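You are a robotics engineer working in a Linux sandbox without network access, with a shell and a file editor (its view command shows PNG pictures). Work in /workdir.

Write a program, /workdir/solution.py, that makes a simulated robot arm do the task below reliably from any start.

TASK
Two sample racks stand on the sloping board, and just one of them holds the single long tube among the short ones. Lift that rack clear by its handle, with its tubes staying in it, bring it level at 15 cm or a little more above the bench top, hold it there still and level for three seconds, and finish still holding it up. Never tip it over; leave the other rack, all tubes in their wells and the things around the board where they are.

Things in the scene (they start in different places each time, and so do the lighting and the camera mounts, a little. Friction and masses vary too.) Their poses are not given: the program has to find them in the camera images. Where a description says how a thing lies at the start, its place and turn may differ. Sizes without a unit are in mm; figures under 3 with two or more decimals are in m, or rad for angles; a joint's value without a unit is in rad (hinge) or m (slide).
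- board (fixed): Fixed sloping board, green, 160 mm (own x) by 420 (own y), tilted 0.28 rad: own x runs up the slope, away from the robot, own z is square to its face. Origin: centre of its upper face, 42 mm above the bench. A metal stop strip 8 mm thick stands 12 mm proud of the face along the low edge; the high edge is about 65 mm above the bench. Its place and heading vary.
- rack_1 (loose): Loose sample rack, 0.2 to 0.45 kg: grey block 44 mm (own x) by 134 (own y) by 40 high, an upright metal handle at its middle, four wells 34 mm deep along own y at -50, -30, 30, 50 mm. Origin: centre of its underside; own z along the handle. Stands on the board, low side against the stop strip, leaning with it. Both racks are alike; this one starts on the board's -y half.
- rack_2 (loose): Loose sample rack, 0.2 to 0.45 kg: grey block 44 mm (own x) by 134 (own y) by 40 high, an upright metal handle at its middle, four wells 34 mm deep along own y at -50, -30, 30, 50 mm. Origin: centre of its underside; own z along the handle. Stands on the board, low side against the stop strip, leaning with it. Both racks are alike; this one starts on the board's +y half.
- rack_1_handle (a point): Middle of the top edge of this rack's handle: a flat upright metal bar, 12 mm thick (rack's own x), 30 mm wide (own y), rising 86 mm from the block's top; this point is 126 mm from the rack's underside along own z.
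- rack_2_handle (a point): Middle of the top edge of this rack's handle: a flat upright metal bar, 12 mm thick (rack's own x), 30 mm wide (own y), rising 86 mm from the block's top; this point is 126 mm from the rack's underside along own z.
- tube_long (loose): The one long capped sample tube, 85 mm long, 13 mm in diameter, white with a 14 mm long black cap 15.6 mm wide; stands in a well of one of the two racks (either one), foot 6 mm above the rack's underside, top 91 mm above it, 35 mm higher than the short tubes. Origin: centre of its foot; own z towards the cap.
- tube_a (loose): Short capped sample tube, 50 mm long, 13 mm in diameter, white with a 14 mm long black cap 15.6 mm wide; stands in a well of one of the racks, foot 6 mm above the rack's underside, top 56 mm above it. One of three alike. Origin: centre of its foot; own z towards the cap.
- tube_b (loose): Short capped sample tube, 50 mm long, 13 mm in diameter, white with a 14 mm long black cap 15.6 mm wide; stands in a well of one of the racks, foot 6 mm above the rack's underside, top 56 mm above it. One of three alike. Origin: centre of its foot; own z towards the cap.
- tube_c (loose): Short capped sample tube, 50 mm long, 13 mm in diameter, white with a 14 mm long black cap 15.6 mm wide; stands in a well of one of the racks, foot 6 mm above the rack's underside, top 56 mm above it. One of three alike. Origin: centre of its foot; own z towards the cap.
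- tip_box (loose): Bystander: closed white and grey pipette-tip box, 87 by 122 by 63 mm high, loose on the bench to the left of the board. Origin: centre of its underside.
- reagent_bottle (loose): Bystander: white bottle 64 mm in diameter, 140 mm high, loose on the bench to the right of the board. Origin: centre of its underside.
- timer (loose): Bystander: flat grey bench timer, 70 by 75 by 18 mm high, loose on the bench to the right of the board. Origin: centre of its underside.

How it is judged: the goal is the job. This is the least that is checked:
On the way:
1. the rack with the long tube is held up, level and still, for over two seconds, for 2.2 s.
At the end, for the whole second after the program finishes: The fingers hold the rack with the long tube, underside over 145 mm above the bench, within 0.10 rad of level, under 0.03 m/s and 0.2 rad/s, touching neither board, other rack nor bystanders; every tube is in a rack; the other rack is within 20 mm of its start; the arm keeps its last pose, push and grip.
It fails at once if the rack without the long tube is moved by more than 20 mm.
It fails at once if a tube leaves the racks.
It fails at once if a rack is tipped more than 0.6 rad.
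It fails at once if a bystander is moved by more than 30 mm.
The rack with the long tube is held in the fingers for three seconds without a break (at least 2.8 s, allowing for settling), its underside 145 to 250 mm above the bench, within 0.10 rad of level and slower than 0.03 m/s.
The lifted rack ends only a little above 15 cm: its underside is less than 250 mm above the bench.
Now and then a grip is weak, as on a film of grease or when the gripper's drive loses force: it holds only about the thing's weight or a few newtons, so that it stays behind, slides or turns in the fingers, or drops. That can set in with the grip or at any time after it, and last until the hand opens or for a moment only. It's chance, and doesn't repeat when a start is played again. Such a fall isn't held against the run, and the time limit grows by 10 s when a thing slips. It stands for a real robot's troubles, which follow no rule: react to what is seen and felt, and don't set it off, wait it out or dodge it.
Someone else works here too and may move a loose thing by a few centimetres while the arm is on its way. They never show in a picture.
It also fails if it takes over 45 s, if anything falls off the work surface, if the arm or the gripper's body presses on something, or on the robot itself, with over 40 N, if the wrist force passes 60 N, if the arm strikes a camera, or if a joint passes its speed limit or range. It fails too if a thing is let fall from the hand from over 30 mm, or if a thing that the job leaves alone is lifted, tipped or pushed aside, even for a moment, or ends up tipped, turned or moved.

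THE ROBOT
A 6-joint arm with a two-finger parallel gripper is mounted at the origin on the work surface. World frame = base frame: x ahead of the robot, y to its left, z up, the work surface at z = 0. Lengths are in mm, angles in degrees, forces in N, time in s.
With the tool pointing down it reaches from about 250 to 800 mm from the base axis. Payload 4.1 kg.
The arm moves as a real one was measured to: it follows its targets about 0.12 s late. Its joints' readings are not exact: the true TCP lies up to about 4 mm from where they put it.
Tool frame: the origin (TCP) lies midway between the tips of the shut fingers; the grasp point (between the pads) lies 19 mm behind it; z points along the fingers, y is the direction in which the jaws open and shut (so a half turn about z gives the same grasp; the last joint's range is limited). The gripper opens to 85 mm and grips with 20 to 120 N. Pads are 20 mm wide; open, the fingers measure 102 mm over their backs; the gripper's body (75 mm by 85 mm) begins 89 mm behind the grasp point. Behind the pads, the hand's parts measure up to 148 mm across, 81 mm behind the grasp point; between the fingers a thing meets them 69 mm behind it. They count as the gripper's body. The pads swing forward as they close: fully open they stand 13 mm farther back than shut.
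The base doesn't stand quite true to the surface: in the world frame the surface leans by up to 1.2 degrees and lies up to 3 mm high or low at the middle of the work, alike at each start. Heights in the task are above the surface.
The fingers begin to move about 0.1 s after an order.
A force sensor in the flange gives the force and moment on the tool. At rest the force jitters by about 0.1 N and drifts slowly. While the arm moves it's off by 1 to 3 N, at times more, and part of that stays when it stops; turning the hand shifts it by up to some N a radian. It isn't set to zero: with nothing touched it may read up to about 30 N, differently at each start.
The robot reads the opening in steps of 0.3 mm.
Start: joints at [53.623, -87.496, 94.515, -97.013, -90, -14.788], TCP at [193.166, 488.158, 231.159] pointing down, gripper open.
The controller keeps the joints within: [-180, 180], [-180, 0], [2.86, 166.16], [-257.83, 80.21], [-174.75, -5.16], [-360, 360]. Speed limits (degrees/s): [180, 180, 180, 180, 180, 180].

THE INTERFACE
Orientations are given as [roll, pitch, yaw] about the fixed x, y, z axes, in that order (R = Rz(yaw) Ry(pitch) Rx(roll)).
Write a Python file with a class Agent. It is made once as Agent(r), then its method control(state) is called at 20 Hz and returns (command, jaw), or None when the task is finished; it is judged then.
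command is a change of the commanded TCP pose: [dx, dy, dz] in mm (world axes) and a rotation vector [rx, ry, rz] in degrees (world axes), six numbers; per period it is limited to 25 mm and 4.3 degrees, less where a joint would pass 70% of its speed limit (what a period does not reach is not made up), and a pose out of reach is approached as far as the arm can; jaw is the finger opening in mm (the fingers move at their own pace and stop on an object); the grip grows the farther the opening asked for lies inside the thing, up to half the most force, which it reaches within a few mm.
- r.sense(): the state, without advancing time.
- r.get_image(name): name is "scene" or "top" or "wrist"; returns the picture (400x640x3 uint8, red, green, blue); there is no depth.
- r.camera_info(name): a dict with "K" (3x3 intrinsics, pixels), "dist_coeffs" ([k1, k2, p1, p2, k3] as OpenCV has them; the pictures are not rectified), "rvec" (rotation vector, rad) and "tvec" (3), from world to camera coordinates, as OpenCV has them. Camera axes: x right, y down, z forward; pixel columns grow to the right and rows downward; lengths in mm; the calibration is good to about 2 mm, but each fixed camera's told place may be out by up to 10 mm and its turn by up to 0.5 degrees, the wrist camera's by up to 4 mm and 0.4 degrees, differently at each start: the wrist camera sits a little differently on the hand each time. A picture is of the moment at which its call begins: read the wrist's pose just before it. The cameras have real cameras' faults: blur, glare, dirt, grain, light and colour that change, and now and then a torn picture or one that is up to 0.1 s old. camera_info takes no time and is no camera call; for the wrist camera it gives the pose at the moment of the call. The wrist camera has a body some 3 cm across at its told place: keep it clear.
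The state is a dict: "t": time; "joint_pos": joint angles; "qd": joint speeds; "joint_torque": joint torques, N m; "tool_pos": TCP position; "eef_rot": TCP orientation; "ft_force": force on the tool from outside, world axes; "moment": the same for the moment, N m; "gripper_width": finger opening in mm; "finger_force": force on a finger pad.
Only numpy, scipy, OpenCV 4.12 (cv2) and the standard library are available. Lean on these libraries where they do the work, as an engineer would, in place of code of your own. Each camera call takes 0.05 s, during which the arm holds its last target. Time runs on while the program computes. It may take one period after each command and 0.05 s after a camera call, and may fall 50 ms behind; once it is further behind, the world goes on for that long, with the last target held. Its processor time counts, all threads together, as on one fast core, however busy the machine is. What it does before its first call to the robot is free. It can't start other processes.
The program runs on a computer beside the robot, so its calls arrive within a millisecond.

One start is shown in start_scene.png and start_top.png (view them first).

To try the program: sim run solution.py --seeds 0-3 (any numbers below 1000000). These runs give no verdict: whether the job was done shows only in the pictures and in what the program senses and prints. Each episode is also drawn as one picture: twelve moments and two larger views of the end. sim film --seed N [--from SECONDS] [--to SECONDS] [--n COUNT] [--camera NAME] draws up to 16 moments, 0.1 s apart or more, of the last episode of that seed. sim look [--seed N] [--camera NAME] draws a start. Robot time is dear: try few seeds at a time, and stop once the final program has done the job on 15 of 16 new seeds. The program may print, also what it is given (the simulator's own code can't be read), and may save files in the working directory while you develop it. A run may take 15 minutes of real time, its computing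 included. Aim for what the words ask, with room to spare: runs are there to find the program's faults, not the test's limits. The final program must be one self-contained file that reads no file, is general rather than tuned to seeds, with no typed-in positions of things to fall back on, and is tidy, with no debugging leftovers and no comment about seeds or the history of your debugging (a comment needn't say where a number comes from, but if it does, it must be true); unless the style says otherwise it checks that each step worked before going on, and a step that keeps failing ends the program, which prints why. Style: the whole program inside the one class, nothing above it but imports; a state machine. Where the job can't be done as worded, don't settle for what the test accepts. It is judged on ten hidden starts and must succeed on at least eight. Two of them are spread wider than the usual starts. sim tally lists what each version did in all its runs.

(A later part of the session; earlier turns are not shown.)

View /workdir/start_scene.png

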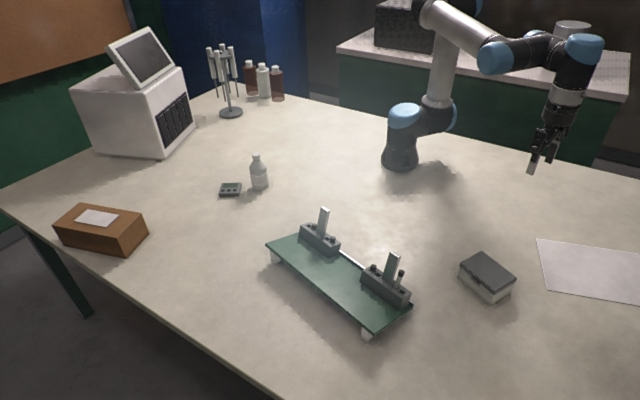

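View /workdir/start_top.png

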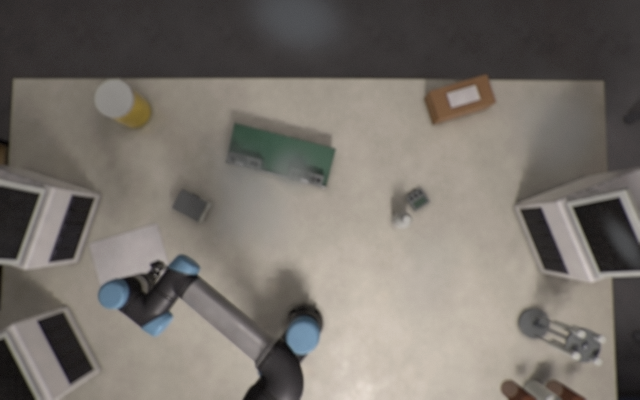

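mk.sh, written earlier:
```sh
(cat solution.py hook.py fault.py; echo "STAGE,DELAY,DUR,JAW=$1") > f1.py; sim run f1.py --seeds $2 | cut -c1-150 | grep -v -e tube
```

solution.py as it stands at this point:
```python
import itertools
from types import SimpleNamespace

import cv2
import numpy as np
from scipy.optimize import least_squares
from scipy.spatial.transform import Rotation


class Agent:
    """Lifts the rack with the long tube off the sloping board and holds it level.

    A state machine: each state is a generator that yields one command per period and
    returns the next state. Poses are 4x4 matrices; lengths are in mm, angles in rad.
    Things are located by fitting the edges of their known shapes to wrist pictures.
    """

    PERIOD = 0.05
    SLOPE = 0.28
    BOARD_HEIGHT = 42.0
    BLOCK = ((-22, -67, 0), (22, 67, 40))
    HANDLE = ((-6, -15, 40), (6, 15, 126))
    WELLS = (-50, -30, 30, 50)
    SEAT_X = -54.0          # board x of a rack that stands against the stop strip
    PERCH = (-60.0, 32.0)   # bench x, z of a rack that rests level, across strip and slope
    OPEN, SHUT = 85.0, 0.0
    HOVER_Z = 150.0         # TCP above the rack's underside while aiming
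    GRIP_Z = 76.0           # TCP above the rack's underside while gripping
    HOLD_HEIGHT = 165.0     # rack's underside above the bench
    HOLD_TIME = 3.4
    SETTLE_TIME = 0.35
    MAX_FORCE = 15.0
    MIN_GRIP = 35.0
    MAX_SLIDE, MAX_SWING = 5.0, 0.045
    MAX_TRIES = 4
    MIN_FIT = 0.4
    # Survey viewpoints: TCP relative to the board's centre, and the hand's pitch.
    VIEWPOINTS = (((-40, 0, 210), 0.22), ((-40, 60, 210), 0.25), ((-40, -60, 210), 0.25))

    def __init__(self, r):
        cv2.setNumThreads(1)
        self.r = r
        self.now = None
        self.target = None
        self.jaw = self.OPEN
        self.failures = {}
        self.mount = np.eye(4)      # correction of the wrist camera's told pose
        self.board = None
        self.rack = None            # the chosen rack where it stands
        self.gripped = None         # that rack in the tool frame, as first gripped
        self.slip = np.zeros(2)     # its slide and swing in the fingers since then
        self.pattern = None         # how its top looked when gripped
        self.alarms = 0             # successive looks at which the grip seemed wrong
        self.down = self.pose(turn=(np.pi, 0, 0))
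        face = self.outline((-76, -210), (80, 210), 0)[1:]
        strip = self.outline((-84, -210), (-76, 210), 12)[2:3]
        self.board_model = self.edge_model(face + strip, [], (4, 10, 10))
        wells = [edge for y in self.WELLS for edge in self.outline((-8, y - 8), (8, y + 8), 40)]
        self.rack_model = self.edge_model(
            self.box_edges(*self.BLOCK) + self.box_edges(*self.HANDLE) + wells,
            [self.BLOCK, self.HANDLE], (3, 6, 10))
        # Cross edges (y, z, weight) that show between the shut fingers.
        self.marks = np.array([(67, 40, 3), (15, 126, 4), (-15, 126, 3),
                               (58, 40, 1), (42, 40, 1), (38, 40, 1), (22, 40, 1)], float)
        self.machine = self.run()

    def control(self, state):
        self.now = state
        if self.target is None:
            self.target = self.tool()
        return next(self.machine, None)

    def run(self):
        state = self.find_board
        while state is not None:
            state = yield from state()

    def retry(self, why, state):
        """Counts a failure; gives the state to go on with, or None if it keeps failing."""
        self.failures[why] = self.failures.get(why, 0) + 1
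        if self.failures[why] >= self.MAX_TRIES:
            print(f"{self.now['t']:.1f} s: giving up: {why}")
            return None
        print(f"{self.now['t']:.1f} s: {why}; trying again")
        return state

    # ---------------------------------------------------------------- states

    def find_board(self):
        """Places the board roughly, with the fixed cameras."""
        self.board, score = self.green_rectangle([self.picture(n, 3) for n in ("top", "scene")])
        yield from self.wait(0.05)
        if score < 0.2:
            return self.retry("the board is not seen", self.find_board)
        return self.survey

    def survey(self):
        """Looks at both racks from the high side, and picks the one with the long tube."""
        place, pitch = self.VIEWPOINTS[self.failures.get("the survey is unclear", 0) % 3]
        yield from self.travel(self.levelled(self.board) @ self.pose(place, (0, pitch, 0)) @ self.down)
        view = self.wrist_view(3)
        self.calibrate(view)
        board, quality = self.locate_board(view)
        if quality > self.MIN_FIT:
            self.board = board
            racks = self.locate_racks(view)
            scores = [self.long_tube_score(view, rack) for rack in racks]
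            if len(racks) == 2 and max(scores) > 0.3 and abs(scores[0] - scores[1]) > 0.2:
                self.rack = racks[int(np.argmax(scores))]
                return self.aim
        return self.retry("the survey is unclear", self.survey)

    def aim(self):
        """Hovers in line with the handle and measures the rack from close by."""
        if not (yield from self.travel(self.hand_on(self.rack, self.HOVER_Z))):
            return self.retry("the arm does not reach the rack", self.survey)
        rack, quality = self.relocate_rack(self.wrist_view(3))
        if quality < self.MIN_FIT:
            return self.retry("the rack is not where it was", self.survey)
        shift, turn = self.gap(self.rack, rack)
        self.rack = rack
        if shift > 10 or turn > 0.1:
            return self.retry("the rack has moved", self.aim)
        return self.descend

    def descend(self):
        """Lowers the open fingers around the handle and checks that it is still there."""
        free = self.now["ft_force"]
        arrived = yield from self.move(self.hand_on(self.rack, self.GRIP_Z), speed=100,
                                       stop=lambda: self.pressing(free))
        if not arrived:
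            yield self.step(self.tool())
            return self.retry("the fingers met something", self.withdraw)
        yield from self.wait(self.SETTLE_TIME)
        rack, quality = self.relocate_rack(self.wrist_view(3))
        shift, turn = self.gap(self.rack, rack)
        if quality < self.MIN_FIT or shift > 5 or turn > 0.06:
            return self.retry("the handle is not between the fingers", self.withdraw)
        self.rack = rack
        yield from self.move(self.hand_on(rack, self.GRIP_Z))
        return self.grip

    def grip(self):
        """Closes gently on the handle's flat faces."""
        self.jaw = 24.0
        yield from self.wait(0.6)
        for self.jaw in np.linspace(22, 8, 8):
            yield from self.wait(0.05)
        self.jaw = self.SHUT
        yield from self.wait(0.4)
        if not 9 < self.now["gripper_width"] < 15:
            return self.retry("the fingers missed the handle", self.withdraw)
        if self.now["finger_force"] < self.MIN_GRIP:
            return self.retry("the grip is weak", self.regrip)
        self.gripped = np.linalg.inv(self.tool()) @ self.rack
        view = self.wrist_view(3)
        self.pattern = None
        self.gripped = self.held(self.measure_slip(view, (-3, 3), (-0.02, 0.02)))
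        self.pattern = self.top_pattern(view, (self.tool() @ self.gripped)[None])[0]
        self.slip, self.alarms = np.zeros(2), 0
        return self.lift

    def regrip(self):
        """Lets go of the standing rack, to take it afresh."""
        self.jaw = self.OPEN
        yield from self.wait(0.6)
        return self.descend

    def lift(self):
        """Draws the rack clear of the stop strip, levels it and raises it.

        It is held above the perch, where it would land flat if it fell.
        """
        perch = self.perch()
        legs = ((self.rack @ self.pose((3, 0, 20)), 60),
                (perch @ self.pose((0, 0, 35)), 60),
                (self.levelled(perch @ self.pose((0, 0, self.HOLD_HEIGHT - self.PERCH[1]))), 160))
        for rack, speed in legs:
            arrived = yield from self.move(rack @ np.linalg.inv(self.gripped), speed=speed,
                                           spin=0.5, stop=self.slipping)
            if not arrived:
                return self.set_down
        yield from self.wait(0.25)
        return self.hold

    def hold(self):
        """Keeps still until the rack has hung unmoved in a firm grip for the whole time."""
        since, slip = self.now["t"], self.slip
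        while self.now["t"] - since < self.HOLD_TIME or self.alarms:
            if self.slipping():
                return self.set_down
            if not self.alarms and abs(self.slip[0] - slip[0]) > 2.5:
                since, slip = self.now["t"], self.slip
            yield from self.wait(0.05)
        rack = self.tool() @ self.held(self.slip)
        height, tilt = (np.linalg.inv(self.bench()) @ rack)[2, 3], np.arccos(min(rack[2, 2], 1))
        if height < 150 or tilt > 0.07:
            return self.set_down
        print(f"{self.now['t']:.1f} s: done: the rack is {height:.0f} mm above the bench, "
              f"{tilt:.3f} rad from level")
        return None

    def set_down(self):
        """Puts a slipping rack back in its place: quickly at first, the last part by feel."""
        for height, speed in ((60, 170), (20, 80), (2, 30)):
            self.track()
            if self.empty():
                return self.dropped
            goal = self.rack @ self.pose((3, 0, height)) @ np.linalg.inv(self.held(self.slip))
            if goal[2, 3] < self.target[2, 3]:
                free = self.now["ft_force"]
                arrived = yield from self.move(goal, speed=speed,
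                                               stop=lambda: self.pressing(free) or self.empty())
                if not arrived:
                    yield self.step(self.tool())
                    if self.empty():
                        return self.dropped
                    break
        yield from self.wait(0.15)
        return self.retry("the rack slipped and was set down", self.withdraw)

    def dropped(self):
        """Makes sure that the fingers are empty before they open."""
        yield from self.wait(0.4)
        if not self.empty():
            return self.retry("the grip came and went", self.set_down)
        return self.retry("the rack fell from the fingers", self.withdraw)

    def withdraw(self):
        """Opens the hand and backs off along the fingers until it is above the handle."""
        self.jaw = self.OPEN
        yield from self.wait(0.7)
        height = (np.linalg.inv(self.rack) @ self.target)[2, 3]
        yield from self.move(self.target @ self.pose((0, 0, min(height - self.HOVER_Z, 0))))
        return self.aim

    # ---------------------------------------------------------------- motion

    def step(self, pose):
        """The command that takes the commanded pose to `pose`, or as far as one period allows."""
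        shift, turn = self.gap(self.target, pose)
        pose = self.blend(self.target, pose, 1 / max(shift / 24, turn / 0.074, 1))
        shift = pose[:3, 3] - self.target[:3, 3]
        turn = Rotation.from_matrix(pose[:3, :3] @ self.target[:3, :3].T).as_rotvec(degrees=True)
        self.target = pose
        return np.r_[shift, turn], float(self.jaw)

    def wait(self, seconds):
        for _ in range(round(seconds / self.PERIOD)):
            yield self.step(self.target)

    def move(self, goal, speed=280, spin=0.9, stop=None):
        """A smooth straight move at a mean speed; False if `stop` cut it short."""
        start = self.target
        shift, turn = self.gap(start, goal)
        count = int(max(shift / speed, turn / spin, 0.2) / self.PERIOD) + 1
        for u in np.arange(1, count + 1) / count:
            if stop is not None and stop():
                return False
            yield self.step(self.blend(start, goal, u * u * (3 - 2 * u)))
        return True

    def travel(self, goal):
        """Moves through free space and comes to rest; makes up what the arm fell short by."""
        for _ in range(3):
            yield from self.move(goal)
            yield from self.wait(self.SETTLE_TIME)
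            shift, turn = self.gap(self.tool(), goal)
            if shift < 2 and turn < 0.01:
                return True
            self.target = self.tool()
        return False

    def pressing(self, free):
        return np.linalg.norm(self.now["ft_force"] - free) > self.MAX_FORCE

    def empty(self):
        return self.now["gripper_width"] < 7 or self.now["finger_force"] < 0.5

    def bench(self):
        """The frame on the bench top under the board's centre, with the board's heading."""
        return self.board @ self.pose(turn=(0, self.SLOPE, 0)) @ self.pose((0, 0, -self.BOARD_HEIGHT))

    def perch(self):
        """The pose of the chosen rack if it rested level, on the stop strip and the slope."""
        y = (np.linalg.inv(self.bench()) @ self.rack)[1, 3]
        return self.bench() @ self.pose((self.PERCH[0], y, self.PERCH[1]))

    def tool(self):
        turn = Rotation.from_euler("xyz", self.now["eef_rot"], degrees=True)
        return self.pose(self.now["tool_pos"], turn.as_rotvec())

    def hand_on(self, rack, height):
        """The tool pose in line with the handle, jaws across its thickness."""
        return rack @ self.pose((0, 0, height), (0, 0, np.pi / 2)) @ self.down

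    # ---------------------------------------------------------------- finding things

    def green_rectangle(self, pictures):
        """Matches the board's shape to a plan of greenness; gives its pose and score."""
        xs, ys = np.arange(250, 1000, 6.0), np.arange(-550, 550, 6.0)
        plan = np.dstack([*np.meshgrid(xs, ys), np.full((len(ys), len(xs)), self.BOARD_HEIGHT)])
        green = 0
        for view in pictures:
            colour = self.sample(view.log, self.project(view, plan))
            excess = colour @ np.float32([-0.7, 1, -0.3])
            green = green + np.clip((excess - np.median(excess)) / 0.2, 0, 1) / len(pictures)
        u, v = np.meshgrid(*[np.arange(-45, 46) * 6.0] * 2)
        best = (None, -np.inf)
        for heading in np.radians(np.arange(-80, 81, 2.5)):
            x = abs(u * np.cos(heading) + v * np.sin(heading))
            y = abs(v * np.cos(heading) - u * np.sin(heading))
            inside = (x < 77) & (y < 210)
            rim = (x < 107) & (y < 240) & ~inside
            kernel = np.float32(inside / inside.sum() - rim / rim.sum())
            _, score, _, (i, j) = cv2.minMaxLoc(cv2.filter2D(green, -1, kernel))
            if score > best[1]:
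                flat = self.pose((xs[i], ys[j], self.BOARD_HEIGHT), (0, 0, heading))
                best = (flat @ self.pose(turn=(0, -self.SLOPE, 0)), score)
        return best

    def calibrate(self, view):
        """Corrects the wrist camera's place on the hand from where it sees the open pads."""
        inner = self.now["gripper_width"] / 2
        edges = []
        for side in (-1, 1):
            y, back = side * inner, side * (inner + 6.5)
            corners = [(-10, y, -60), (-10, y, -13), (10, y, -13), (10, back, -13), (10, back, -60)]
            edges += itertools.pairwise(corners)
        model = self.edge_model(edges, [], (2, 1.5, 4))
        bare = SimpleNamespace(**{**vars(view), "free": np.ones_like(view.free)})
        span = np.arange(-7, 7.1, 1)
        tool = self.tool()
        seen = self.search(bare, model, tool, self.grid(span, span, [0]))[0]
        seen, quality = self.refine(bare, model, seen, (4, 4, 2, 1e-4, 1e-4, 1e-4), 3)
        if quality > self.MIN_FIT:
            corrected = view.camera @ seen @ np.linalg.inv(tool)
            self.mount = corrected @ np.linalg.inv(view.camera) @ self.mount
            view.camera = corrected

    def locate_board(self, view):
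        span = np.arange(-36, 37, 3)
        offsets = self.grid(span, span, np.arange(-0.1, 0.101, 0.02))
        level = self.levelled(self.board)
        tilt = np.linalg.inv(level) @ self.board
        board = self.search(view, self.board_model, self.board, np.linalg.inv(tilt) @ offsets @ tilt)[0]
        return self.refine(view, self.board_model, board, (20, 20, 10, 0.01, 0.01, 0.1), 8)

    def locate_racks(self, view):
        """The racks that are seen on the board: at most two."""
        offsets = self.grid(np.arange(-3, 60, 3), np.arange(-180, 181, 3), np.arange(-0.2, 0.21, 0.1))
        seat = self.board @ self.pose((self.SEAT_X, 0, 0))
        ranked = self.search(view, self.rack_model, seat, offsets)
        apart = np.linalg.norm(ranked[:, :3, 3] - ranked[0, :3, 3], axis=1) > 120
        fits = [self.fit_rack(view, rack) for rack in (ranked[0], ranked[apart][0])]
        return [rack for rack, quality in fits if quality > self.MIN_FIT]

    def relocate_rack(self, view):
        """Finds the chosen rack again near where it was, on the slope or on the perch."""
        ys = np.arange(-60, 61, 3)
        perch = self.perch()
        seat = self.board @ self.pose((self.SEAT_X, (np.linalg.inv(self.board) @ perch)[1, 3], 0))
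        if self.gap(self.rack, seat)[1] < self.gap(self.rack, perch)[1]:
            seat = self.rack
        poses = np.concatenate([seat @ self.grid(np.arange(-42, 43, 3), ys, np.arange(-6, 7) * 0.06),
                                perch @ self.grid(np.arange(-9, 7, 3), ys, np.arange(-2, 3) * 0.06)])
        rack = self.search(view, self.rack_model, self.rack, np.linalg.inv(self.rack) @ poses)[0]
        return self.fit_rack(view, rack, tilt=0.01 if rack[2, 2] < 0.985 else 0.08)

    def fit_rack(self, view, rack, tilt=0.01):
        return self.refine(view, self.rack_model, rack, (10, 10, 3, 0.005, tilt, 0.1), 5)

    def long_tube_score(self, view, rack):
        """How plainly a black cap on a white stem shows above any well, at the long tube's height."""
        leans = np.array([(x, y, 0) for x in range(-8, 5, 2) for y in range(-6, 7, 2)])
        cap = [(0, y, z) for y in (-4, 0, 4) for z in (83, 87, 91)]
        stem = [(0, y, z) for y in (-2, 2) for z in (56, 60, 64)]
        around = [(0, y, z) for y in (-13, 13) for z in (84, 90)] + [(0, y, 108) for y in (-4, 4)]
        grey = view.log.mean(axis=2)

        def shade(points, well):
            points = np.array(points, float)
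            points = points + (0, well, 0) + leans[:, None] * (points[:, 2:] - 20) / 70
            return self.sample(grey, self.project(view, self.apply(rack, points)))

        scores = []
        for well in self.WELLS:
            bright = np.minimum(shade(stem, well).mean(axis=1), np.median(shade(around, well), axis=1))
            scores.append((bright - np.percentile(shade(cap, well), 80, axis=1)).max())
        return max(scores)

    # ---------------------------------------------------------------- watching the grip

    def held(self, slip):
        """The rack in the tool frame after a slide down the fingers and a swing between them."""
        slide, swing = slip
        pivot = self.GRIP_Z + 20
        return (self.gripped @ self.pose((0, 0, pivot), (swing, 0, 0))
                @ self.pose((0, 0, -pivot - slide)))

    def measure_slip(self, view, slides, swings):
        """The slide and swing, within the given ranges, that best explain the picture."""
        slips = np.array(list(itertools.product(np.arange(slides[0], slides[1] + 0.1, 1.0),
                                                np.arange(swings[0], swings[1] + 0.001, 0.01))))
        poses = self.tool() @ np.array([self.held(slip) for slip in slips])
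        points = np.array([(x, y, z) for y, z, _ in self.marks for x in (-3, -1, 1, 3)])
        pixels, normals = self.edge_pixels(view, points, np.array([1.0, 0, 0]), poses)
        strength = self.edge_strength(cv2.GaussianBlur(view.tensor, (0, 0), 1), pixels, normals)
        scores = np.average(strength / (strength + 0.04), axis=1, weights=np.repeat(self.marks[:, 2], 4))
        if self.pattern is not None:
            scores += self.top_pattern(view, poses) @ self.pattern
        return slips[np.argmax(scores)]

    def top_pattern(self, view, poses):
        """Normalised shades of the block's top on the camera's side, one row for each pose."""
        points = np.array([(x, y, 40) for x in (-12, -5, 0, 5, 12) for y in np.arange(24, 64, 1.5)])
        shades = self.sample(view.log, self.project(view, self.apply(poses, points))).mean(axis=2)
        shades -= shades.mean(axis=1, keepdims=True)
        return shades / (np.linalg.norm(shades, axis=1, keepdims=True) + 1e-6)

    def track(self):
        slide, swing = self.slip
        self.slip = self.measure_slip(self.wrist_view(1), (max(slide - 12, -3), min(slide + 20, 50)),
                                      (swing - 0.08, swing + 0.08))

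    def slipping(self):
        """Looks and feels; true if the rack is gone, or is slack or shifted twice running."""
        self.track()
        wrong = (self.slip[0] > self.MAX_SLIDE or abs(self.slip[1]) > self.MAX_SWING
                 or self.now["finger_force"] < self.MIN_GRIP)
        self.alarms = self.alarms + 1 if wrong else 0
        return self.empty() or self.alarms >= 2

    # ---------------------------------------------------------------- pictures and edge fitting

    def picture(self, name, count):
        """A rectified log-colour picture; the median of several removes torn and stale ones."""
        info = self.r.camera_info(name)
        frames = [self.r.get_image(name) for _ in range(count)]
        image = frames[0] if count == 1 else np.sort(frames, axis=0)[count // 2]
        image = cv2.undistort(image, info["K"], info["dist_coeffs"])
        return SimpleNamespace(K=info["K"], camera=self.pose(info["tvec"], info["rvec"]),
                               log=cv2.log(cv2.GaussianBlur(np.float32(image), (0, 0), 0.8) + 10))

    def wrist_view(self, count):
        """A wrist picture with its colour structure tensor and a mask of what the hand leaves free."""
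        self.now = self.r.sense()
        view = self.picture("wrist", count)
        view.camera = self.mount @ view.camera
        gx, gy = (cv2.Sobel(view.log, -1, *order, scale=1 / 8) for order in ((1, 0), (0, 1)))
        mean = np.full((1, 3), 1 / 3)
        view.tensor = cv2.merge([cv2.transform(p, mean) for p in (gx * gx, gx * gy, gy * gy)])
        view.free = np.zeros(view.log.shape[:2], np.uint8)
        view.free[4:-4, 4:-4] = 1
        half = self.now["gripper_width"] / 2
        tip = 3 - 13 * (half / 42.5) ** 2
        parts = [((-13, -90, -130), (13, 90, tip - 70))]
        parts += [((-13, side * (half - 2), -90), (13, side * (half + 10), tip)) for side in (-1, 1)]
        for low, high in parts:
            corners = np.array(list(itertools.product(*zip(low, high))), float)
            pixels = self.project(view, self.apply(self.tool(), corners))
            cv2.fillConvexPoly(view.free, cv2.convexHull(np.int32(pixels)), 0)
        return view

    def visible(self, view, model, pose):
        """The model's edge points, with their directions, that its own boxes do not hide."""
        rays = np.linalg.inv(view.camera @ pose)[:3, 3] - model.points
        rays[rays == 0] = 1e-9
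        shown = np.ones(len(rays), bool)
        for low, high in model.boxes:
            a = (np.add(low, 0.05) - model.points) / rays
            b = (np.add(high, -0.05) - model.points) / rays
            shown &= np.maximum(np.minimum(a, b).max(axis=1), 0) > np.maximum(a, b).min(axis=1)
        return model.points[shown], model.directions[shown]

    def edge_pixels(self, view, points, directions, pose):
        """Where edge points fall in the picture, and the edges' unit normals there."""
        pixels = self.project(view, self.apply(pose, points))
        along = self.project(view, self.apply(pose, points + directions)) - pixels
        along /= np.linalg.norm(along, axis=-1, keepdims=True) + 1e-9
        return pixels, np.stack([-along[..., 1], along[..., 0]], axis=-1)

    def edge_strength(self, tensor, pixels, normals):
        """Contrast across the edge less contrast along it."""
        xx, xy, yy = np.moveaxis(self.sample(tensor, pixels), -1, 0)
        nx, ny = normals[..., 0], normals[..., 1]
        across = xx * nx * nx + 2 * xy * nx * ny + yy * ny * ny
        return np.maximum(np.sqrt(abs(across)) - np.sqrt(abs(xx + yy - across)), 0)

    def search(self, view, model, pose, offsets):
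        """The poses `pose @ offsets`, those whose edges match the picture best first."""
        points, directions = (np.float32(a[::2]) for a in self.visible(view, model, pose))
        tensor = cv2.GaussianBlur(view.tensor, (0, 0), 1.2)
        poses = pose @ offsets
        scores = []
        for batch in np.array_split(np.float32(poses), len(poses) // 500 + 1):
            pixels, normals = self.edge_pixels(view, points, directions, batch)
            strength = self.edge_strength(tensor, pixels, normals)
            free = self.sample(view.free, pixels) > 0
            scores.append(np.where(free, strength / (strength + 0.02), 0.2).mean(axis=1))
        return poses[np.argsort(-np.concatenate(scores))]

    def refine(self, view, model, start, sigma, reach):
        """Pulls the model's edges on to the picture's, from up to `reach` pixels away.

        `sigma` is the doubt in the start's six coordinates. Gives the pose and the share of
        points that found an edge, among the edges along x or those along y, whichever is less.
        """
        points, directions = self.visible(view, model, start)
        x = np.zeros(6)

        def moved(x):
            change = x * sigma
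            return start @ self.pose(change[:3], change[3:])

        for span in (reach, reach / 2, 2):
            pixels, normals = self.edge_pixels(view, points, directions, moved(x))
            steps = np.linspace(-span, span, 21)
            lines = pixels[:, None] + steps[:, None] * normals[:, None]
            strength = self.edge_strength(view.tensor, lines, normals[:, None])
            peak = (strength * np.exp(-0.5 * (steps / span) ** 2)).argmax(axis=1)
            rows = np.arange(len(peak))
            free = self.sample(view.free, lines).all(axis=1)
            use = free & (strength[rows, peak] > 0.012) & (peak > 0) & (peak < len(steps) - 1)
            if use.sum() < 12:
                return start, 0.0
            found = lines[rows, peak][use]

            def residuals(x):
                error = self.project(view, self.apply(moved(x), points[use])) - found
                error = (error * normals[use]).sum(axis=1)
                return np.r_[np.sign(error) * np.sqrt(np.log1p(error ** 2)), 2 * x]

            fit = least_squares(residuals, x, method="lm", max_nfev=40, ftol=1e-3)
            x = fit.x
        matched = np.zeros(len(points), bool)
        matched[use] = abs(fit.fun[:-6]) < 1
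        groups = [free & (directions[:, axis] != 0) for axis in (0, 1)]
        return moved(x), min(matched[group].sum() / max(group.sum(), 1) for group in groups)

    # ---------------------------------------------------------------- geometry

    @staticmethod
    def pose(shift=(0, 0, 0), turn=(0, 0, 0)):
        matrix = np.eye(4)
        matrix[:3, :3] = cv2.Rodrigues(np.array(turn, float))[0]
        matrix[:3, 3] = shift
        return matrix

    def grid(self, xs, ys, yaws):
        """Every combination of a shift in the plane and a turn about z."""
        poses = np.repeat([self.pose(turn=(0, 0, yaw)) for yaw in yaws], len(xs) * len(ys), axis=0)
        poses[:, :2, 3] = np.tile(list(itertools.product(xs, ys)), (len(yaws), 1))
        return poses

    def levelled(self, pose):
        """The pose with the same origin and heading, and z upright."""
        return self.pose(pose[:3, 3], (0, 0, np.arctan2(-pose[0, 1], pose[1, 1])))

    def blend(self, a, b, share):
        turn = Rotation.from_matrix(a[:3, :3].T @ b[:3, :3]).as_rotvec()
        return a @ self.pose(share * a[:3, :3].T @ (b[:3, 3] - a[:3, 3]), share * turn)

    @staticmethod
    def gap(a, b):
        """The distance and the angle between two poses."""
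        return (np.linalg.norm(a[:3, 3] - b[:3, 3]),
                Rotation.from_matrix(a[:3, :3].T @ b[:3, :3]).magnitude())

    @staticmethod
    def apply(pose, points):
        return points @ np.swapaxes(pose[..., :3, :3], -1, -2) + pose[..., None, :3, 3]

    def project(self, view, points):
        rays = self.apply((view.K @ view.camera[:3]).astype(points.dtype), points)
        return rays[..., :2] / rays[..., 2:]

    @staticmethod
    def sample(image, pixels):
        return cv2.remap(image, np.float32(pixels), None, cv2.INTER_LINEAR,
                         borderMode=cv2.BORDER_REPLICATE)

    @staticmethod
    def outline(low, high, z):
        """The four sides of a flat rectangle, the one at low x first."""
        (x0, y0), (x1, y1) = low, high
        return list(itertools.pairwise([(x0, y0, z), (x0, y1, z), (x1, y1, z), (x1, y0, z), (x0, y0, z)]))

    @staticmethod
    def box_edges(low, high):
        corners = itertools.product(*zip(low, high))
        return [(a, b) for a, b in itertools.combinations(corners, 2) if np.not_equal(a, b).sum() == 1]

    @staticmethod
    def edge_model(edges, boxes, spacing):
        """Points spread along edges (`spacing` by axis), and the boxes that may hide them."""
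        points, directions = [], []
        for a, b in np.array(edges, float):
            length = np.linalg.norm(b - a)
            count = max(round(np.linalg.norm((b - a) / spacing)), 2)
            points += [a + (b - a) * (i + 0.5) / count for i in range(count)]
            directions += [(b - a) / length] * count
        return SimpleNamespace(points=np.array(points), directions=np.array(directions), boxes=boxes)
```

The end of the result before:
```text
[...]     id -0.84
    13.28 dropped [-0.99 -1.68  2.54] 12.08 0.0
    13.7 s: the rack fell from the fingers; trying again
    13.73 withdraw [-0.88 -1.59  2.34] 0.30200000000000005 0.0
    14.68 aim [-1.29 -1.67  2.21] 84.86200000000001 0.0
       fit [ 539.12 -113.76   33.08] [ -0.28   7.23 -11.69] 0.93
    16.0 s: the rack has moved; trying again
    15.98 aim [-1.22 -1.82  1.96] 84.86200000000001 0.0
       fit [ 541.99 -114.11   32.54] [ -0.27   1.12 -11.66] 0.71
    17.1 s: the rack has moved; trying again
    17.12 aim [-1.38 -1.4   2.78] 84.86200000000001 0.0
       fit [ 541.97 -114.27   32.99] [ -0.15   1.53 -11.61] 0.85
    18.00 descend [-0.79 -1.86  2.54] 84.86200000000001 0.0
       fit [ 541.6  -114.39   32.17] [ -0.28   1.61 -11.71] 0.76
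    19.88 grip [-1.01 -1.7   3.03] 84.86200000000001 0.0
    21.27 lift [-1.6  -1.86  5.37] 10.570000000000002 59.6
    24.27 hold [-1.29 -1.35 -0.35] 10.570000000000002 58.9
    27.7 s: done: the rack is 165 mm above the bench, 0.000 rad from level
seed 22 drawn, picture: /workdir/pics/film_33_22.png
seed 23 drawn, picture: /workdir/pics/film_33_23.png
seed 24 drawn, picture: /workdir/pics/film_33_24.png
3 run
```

```bash
cd /workdir; sim film --seed 22 --from 13.1 --to 14.3 --n 12 --camera wrist;sim film --seed 23 --from 13.0 --to 14.2 --n 12 --camera wrist; ls -t pics | head -3
```

View /workdir/pics/film_33_22.png

View /workdir/pics/film_33_23.png

```text
picture: /workdir/pics/part_2_22.png
picture: /workdir/pics/part_3_23.png
part_3_23.png
part_2_22.png
film_33_24.png
```

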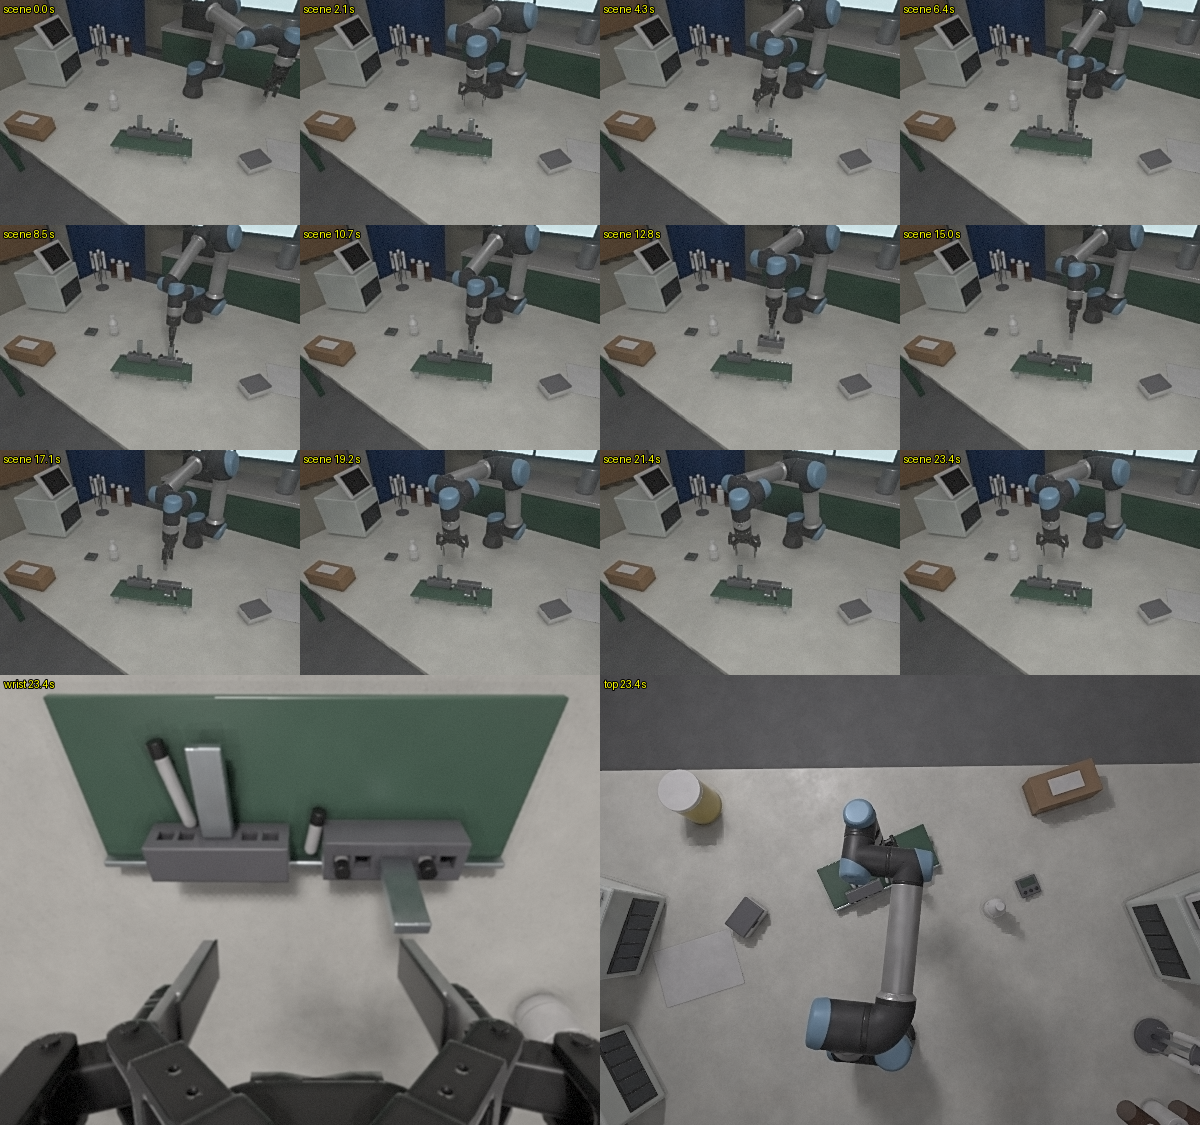

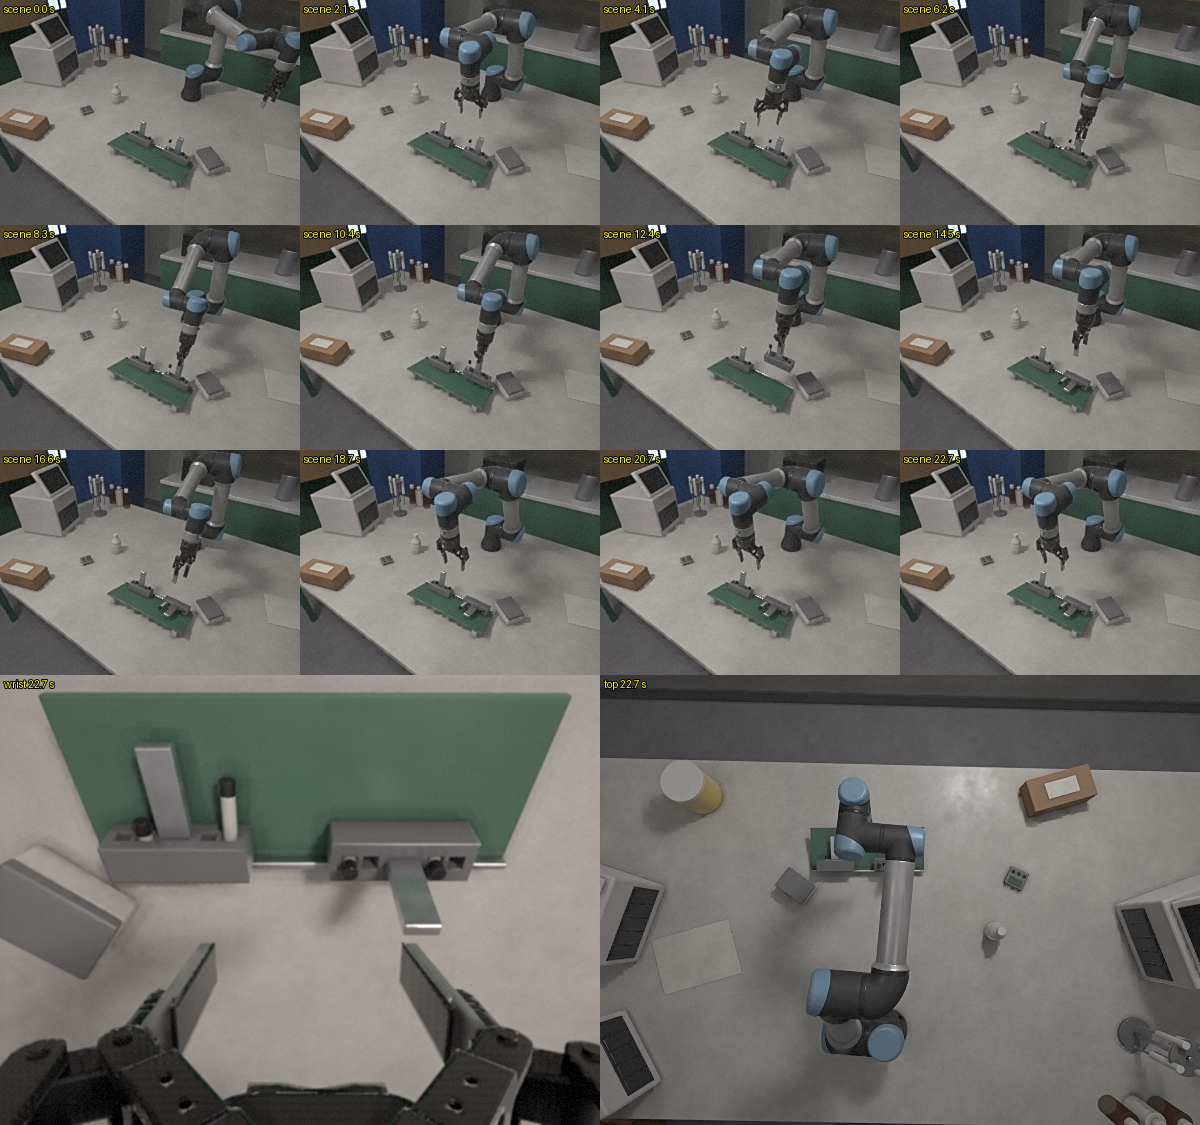

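```bash
cd /workdir; sed -i 's/PERCH = (-60.0, 32.0)/PERCH = (-55.0, 32.0)/' solution.py; sh mk.sh "'hold',.5,.6,12.2" 22-25 | grep -v -e '^ *[0-9]\.[0-9][0-9] '
```

```text
seed 22: ran (22.5 s, 1.35 s of it while the program computed)
  peaks (forces smoothed over 0.04 s; joint_speed as a share of its limit): {'wrist_N': 3.7, 'joint_speed': 0.61}
  printed:
       fit [578.22  39.33 252.19] [-180.     12.61   22.5 ] 0.75
       fit [615.58  54.88  42.64] [ -0.27 -16.35  24.11] 0.81
       fit [530.07 113.73  25.94] [ -0.14 -16.18  23.91] 0.85
       fit [601.05 -45.69  27.41] [ -0.4  -16.9   24.19] 0.84
       fit [532.95 114.01  27.59] [ -0.46 -16.51  24.49] 0.72
       fit [532.27 113.82  28.06] [ -0.44 -16.83  24.37] 0.83
    12.43 hold [ -1.4   -6.83 -13.29] 10.570000000000002 58.7
       13.23 slip [ 2. -0.] [ -1.4   -6.9  -10.53] 12.1 0 242
    13.23 set_down [ -1.4   -6.9  -10.53] 12.08 0.0
       13.28 slip [22. -0.] [ -1.6   -6.7  -10.58] 12.1 0 242
    id -2.28
    13.28 dropped [ -1.6   -6.7  -10.58] 12.08 0.1
    13.7 s: the rack fell from the fingers; trying again
    13.73 withdraw [ -1.24  -6.55 -10.63] 0.30200000000000005 0.0
    14.68 aim [ -1.35  -6.66 -10.52] 84.86200000000001 0.0
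       fit [518.27  77.7   18.44] [ -0.48 -16.91  24.55] 0.0
    15.4 s: the rack is not where it was; trying again
    15.38 survey [ -0.99  -6.35 -10.37] 84.86200000000001 0.0
       fit [579.04  38.61 252.43] [180.    12.6   24.04] 1.0
       fit [615.64  55.12  42.86] [ -0.35 -16.55  24.12] 0.92
       fit [601.25 -45.49  28.06] [ -0.44 -17.21  24.13] 0.82
       fit [549.3   79.13  25.92] [ -0.34 -16.59  24.01] 0.16
    17.8 s: the survey is unclear; trying again
    17.81 survey [ -3.04  -4.82 -10.03] 84.86200000000001 0.0
       fit [554.66  93.57 253.05] [180.    14.32  24.03] 1.0
       fit [615.66  55.47  42.51] [ -0.34 -16.49  24.06] 0.85
       fit [601.56 -46.29  25.52] [ -0.62 -16.68  24.51] 0.81
       fit [551.87  79.43  26.99] [ -0.16 -16.72  23.4 ] 0.2
    18.7 s: the survey is unclear; trying again
    18.69 survey [-2.61 -5.27 -9.8 ] 84.86200000000001 0.0
       fit [603.68 -15.37 252.53] [-180.     14.33   23.96] 1.0
       fit [614.38  54.69  42.62] [ -0.47 -16.43  24.26] 0.89
       fit [600.13 -45.88  27.61] [ -0.48 -16.81  24.07] 0.79
       fit [544.28  74.6   25.2 ] [ -2.61 -16.32  31.98] 0.15
    19.9 s: the survey is unclear; trying again
    19.87 survey [-3.13 -4.38 -9.88] 84.86200000000001 0.0
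       fit [577.77  38.2  252.39] [180.    12.6   24.14] 1.0
       fit [615.62  55.15  42.98] [ -0.33 -16.54  24.12] 0.93
       fit [601.22 -45.31  28.39] [ -0.46 -17.22  24.11] 0.82
       fit [552.87  68.52  26.32] [ -0.05 -16.63  23.12] 0.15
    20.9 s: giving up: the survey is unclear
seed 23: ran (23.17 s, 1.43 s of it while the program computed)
  peaks (forces smoothed over 0.04 s; joint_speed as a share of its limit): {'wrist_N': 4.27, 'joint_speed': 0.65}
  printed:
       fit [629.54  85.33 255.74] [-180.     12.61    0.  ] 1.0
       fit [666.07  89.18  44.1 ] [ -0.23 -16.15   2.28] 0.76
       fit [615.18  -5.98  28.13] [ -0.56 -16.02   3.  ] 0.75
       fit [606.35 208.9   26.51] [ -0.04 -15.84   1.92] 0.82
       fit [610.04 207.95  29.42] [ -0.28 -16.43   2.44] 0.74
       fit [609.78 208.04  29.62] [ -0.16 -16.94   2.07] 0.87
    12.57 hold [-8.03  6.75 -4.55] 10.570000000000002 58.7
       13.37 slip [ 2. -0.] [-8.    7.23 -1.19] 12.1 0 243
    13.37 set_down [-8.    7.23 -1.19] 12.08 0.0
       13.42 slip [22. -0.] [-8.14  6.55 -1.79] 12.1 0 244
    id -7.36
    13.42 dropped [-8.14  6.55 -1.79] 12.08 0.2
    13.9 s: the rack fell from the fingers; trying again
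    13.87 withdraw [-8.4   6.34 -1.26] 0.30200000000000005 0.0
    14.82 aim [-8.44  6.5  -1.34] 84.86200000000001 0.0
       fit [588.28 237.01  22.59] [ -0.18 -17.04   2.09] 0.24
    16.1 s: the rack is not where it was; trying again
    16.12 survey [-8.3  6.4  0.4] 84.86200000000001 0.0
       fit [626.46  87.67 255.03] [179.98  12.6    2.22] 0.62
       fit [665.59  88.74  43.14] [ -0.02 -16.03   2.24] 0.89
       fit [614.96  -5.9   27.09] [ -0.3  -15.97   2.59] 0.76
       fit [621.04 132.2   32.07] [ -0.03 -16.09   1.93] 0.21
    18.6 s: the survey is unclear; trying again
    18.56 survey [-9.77 -0.61 -1.94] 84.86200000000001 0.0
       fit [623.34 147.08 253.06] [179.98  14.32   2.24] 0.88
       fit [665.83  89.38  43.81] [  0.1  -16.14   2.07] 0.69
       fit [615.48  -5.41  27.6 ] [ -0.01 -15.89   1.98] 0.81
       fit [606.37 123.67  25.73] [ -0.41 -16.2    4.11] 0.13
    19.5 s: the survey is unclear; trying again
    19.50 survey [-9.43 -1.02 -1.68] 84.86200000000001 0.0
       fit [628.02  27.9  253.73] [179.98  14.32   2.09] 0.88
       fit [665.06  88.63  42.46] [ -0.01 -16.22   2.26] 0.9
       fit [614.01  -5.57  26.56] [ -0.38 -15.87   3.01] 0.78
       fit [609.99 119.64  26.65] [  0.4  -16.33   0.74] 0.16
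    20.6 s: the survey is unclear; trying again
    20.64 survey [-9.64 -0.65 -1.19] 84.86200000000001 0.0
       fit [625.16  87.09 252.64] [179.98  12.61   2.27] 0.62
       fit [665.49  88.63  42.78] [  0.02 -16.26   2.28] 0.89
       fit [614.4   -5.95  26.02] [ -0.32 -16.17   2.96] 0.76
       fit [620.15 132.03  30.64] [  0.16 -16.25   1.62] 0.18
    21.6 s: giving up: the survey is unclear
seed 24: ran (23.37 s, 1.57 s of it while the program computed)
  peaks (forces smoothed over 0.04 s; joint_speed as a share of its limit): {'wrist_N': 3.63, 'joint_speed': 0.65}
  printed:
       fit [592.29  -5.32 251.52] [-180.     12.61  -12.5 ] 1.0
       fit [632.45 -17.09  43.  ] [ -0.3  -16.31 -12.72] 0.43
       fit [606.   112.42  27.35] [ -0.45 -16.47 -11.68] 0.84
       fit [ 557.84 -112.26   26.69] [ -0.38 -16.4  -11.99] 0.73
       fit [ 556.92 -112.3    29.01] [ -0.38 -16.62 -11.92] 0.89
       fit [ 556.88 -112.34   29.  ] [ -0.34 -16.72 -11.95] 0.79
    12.47 hold [-1.05 -1.64 -0.51] 10.570000000000002 58.5
       13.28 slip [ 2. -0.] [-1.29 -1.85  2.05] 12.1 0 241
    13.28 set_down [-1.29 -1.85  2.05] 12.08 0.0
       13.32 slip [16.    0.01] [-1.03 -1.87  2.04] 12.1 0 241
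    id -0.84
    13.32 dropped [-1.03 -1.87  2.04] 12.08 0.0
    13.8 s: the rack fell from the fingers; trying again
    13.78 withdraw [-0.99 -1.54  2.13] 0.30200000000000005 0.0
    14.72 aim [-1.03 -1.62  2.28] 84.86200000000001 0.0
       fit [ 545.73 -123.96   26.19] [ -3.27 -16.56  -1.65] 0.0
    16.0 s: the rack is not where it was; trying again
    16.02 survey [-1.33 -1.95  2.03] 84.86200000000001 0.0
       fit [593.64  -8.37 253.27] [179.98  12.6  -12.8 ] 1.0
       fit [632.44 -17.18  42.72] [ -0.49 -16.57 -12.07] 0.82
       fit [605.97 112.63  26.8 ] [ -0.44 -16.7  -11.68] 0.85
       fit [596.71 -28.51  33.  ] [ -0.63 -16.57 -11.46] 0.19
    18.5 s: the survey is unclear; trying again
    18.48 survey [1.42 0.33 2.23] 84.86200000000001 0.0
       fit [605.94  49.99 252.27] [179.98  14.32 -12.2 ] 1.0
       fit [632.49 -17.36  41.75] [ -0.24 -16.69 -12.05] 0.79
       fit [606.32 112.74  26.53] [ -0.14 -16.76 -11.88] 0.77
       fit [576.13 -18.12  23.46] [ -0.89 -16.68  -9.97] 0.24
    19.5 s: the survey is unclear; trying again
    19.51 survey [1.1  0.47 2.64] 84.86200000000001 0.0
       fit [580.9  -67.76 252.09] [179.98  14.32 -12.12] 0.75
       fit [632.16 -17.63  43.73] [ -0.4  -16.7  -12.04] 0.79
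       fit [605.14 113.21  26.6 ] [ -0.41 -16.7  -11.55] 0.79
       fit [595.78 -36.17  34.13] [ -0.59 -16.69 -11.33] 0.18
    20.7 s: the survey is unclear; trying again
    20.69 survey [1.64 0.68 2.34] 84.86200000000001 0.0
       fit [593.06  -9.2  253.56] [179.98  12.61 -12.14] 1.0
       fit [632.68 -16.7   42.88] [ -0.68 -16.58 -12.  ] 0.88
       fit [605.8  112.73  26.64] [ -0.58 -16.72 -11.69] 0.85
       fit [596.66 -29.01  33.5 ] [ -0.72 -16.56 -11.75] 0.2
    21.7 s: giving up: the survey is unclear
seed 25: ran (22.79 s, 1.24 s of it while the program computed)
  peaks (forces smoothed over 0.04 s; joint_speed as a share of its limit): {'wrist_N': 3.75, 'joint_speed': 0.56}
  printed:
       fit [ 520.82 -140.98  253.55] [-180.     12.61   10.  ] 1.0
       fit [ 566.61 -133.41   44.29] [  0.05 -16.18   9.59] 0.66
       fit [ 533.92 -266.94   26.91] [  0.   -16.08   9.34] 0.82
       fit [497.8  -52.34  27.51] [  0.05 -15.97   9.61] 0.83
       fit [ 533.91 -267.78   29.25] [ -0.2  -16.63   9.82] 0.85
       fit [ 533.72 -267.75   29.5 ] [ -0.18 -16.61   9.66] 0.84
    12.82 hold [ 0.66 -4.51 -2.49] 10.570000000000002 58.8
       13.62 slip [ 1. -0.] [ 0.34 -4.54  0.03] 12.1 0 245
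    13.62 set_down [ 0.34 -4.54  0.03] 12.08 0.0
       13.67 slip [15.    0.01] [ 0.45 -4.61  0.16] 12.1 0 245
    id 0.68
    13.67 dropped [ 0.45 -4.61  0.16] 12.08 0.0
    14.1 s: the rack fell from the fingers; trying again
    14.12 withdraw [ 0.39 -4.42  0.32] 0.30200000000000005 0.0
    15.07 aim [ 0.58 -4.44  0.03] 84.86200000000001 0.0
       fit [ 509.76 -270.58   20.43] [  0.62 -16.52   6.92] 0.08
    15.8 s: the rack is not where it was; trying again
    15.77 survey [ 0.57 -4.32  0.41] 84.86200000000001 0.0
       fit [ 527.7  -140.16  254.8 ] [180.    12.6    9.61] 0.75
       fit [ 566.26 -133.27   43.8 ] [  0.16 -16.19   9.56] 0.89
       fit [497.29 -52.09  26.97] [  0.19 -15.96   9.52] 0.85
       fit [ 519.22 -184.82   26.39] [  0.64 -16.22   7.77] 0.18
    18.2 s: the survey is unclear; trying again
    18.23 survey [ 0.48 -4.16  0.61] 84.86200000000001 0.0
       fit [516.4  -80.71 253.75] [180.    14.32   9.61] 1.0
       fit [ 568.   -132.84   44.31] [  0.39 -16.23   9.12] 0.79
       fit [498.27 -51.94  26.91] [  0.37 -15.87   9.15] 0.85
       fit [ 522.76 -184.22   29.17] [  0.1  -16.24  10.25] 0.15
    19.1 s: the survey is unclear; trying again
    19.15 survey [ 0.44 -4.05  0.57] 84.86200000000001 0.0
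       fit [ 538.46 -198.55  254.33] [-180.     14.33    9.22] 0.88
       fit [ 565.71 -133.61   43.4 ] [  0.12 -16.3    9.55] 0.87
       fit [496.56 -51.82  26.6 ] [  0.18 -16.07   9.31] 0.83
       fit [ 536.16 -267.55   27.78] [ -2.81 -16.27  20.08] 0.13
    20.3 s: the survey is unclear; trying again
    20.27 survey [ 0.55 -3.67  0.31] 84.86200000000001 0.0
       fit [ 526.45 -140.32  253.59] [180.    12.6    9.59] 0.75
       fit [ 566.24 -133.6    43.59] [  0.3  -16.37   9.53] 0.83
       fit [497.15 -51.87  26.61] [  0.3  -15.97   9.43] 0.84
       fit [ 517.13 -184.88   25.92] [  1.47 -16.34   5.28] 0.2
    21.2 s: giving up: the survey is unclear
seed 22 drawn, picture: /workdir/pics/film_37_22.png
seed 23 drawn, picture: /workdir/pics/film_37_23.png
seed 24 drawn, picture: /workdir/pics/film_37_24.png
seed 25 drawn, picture: /workdir/pics/film_37_25.png
4 run
```

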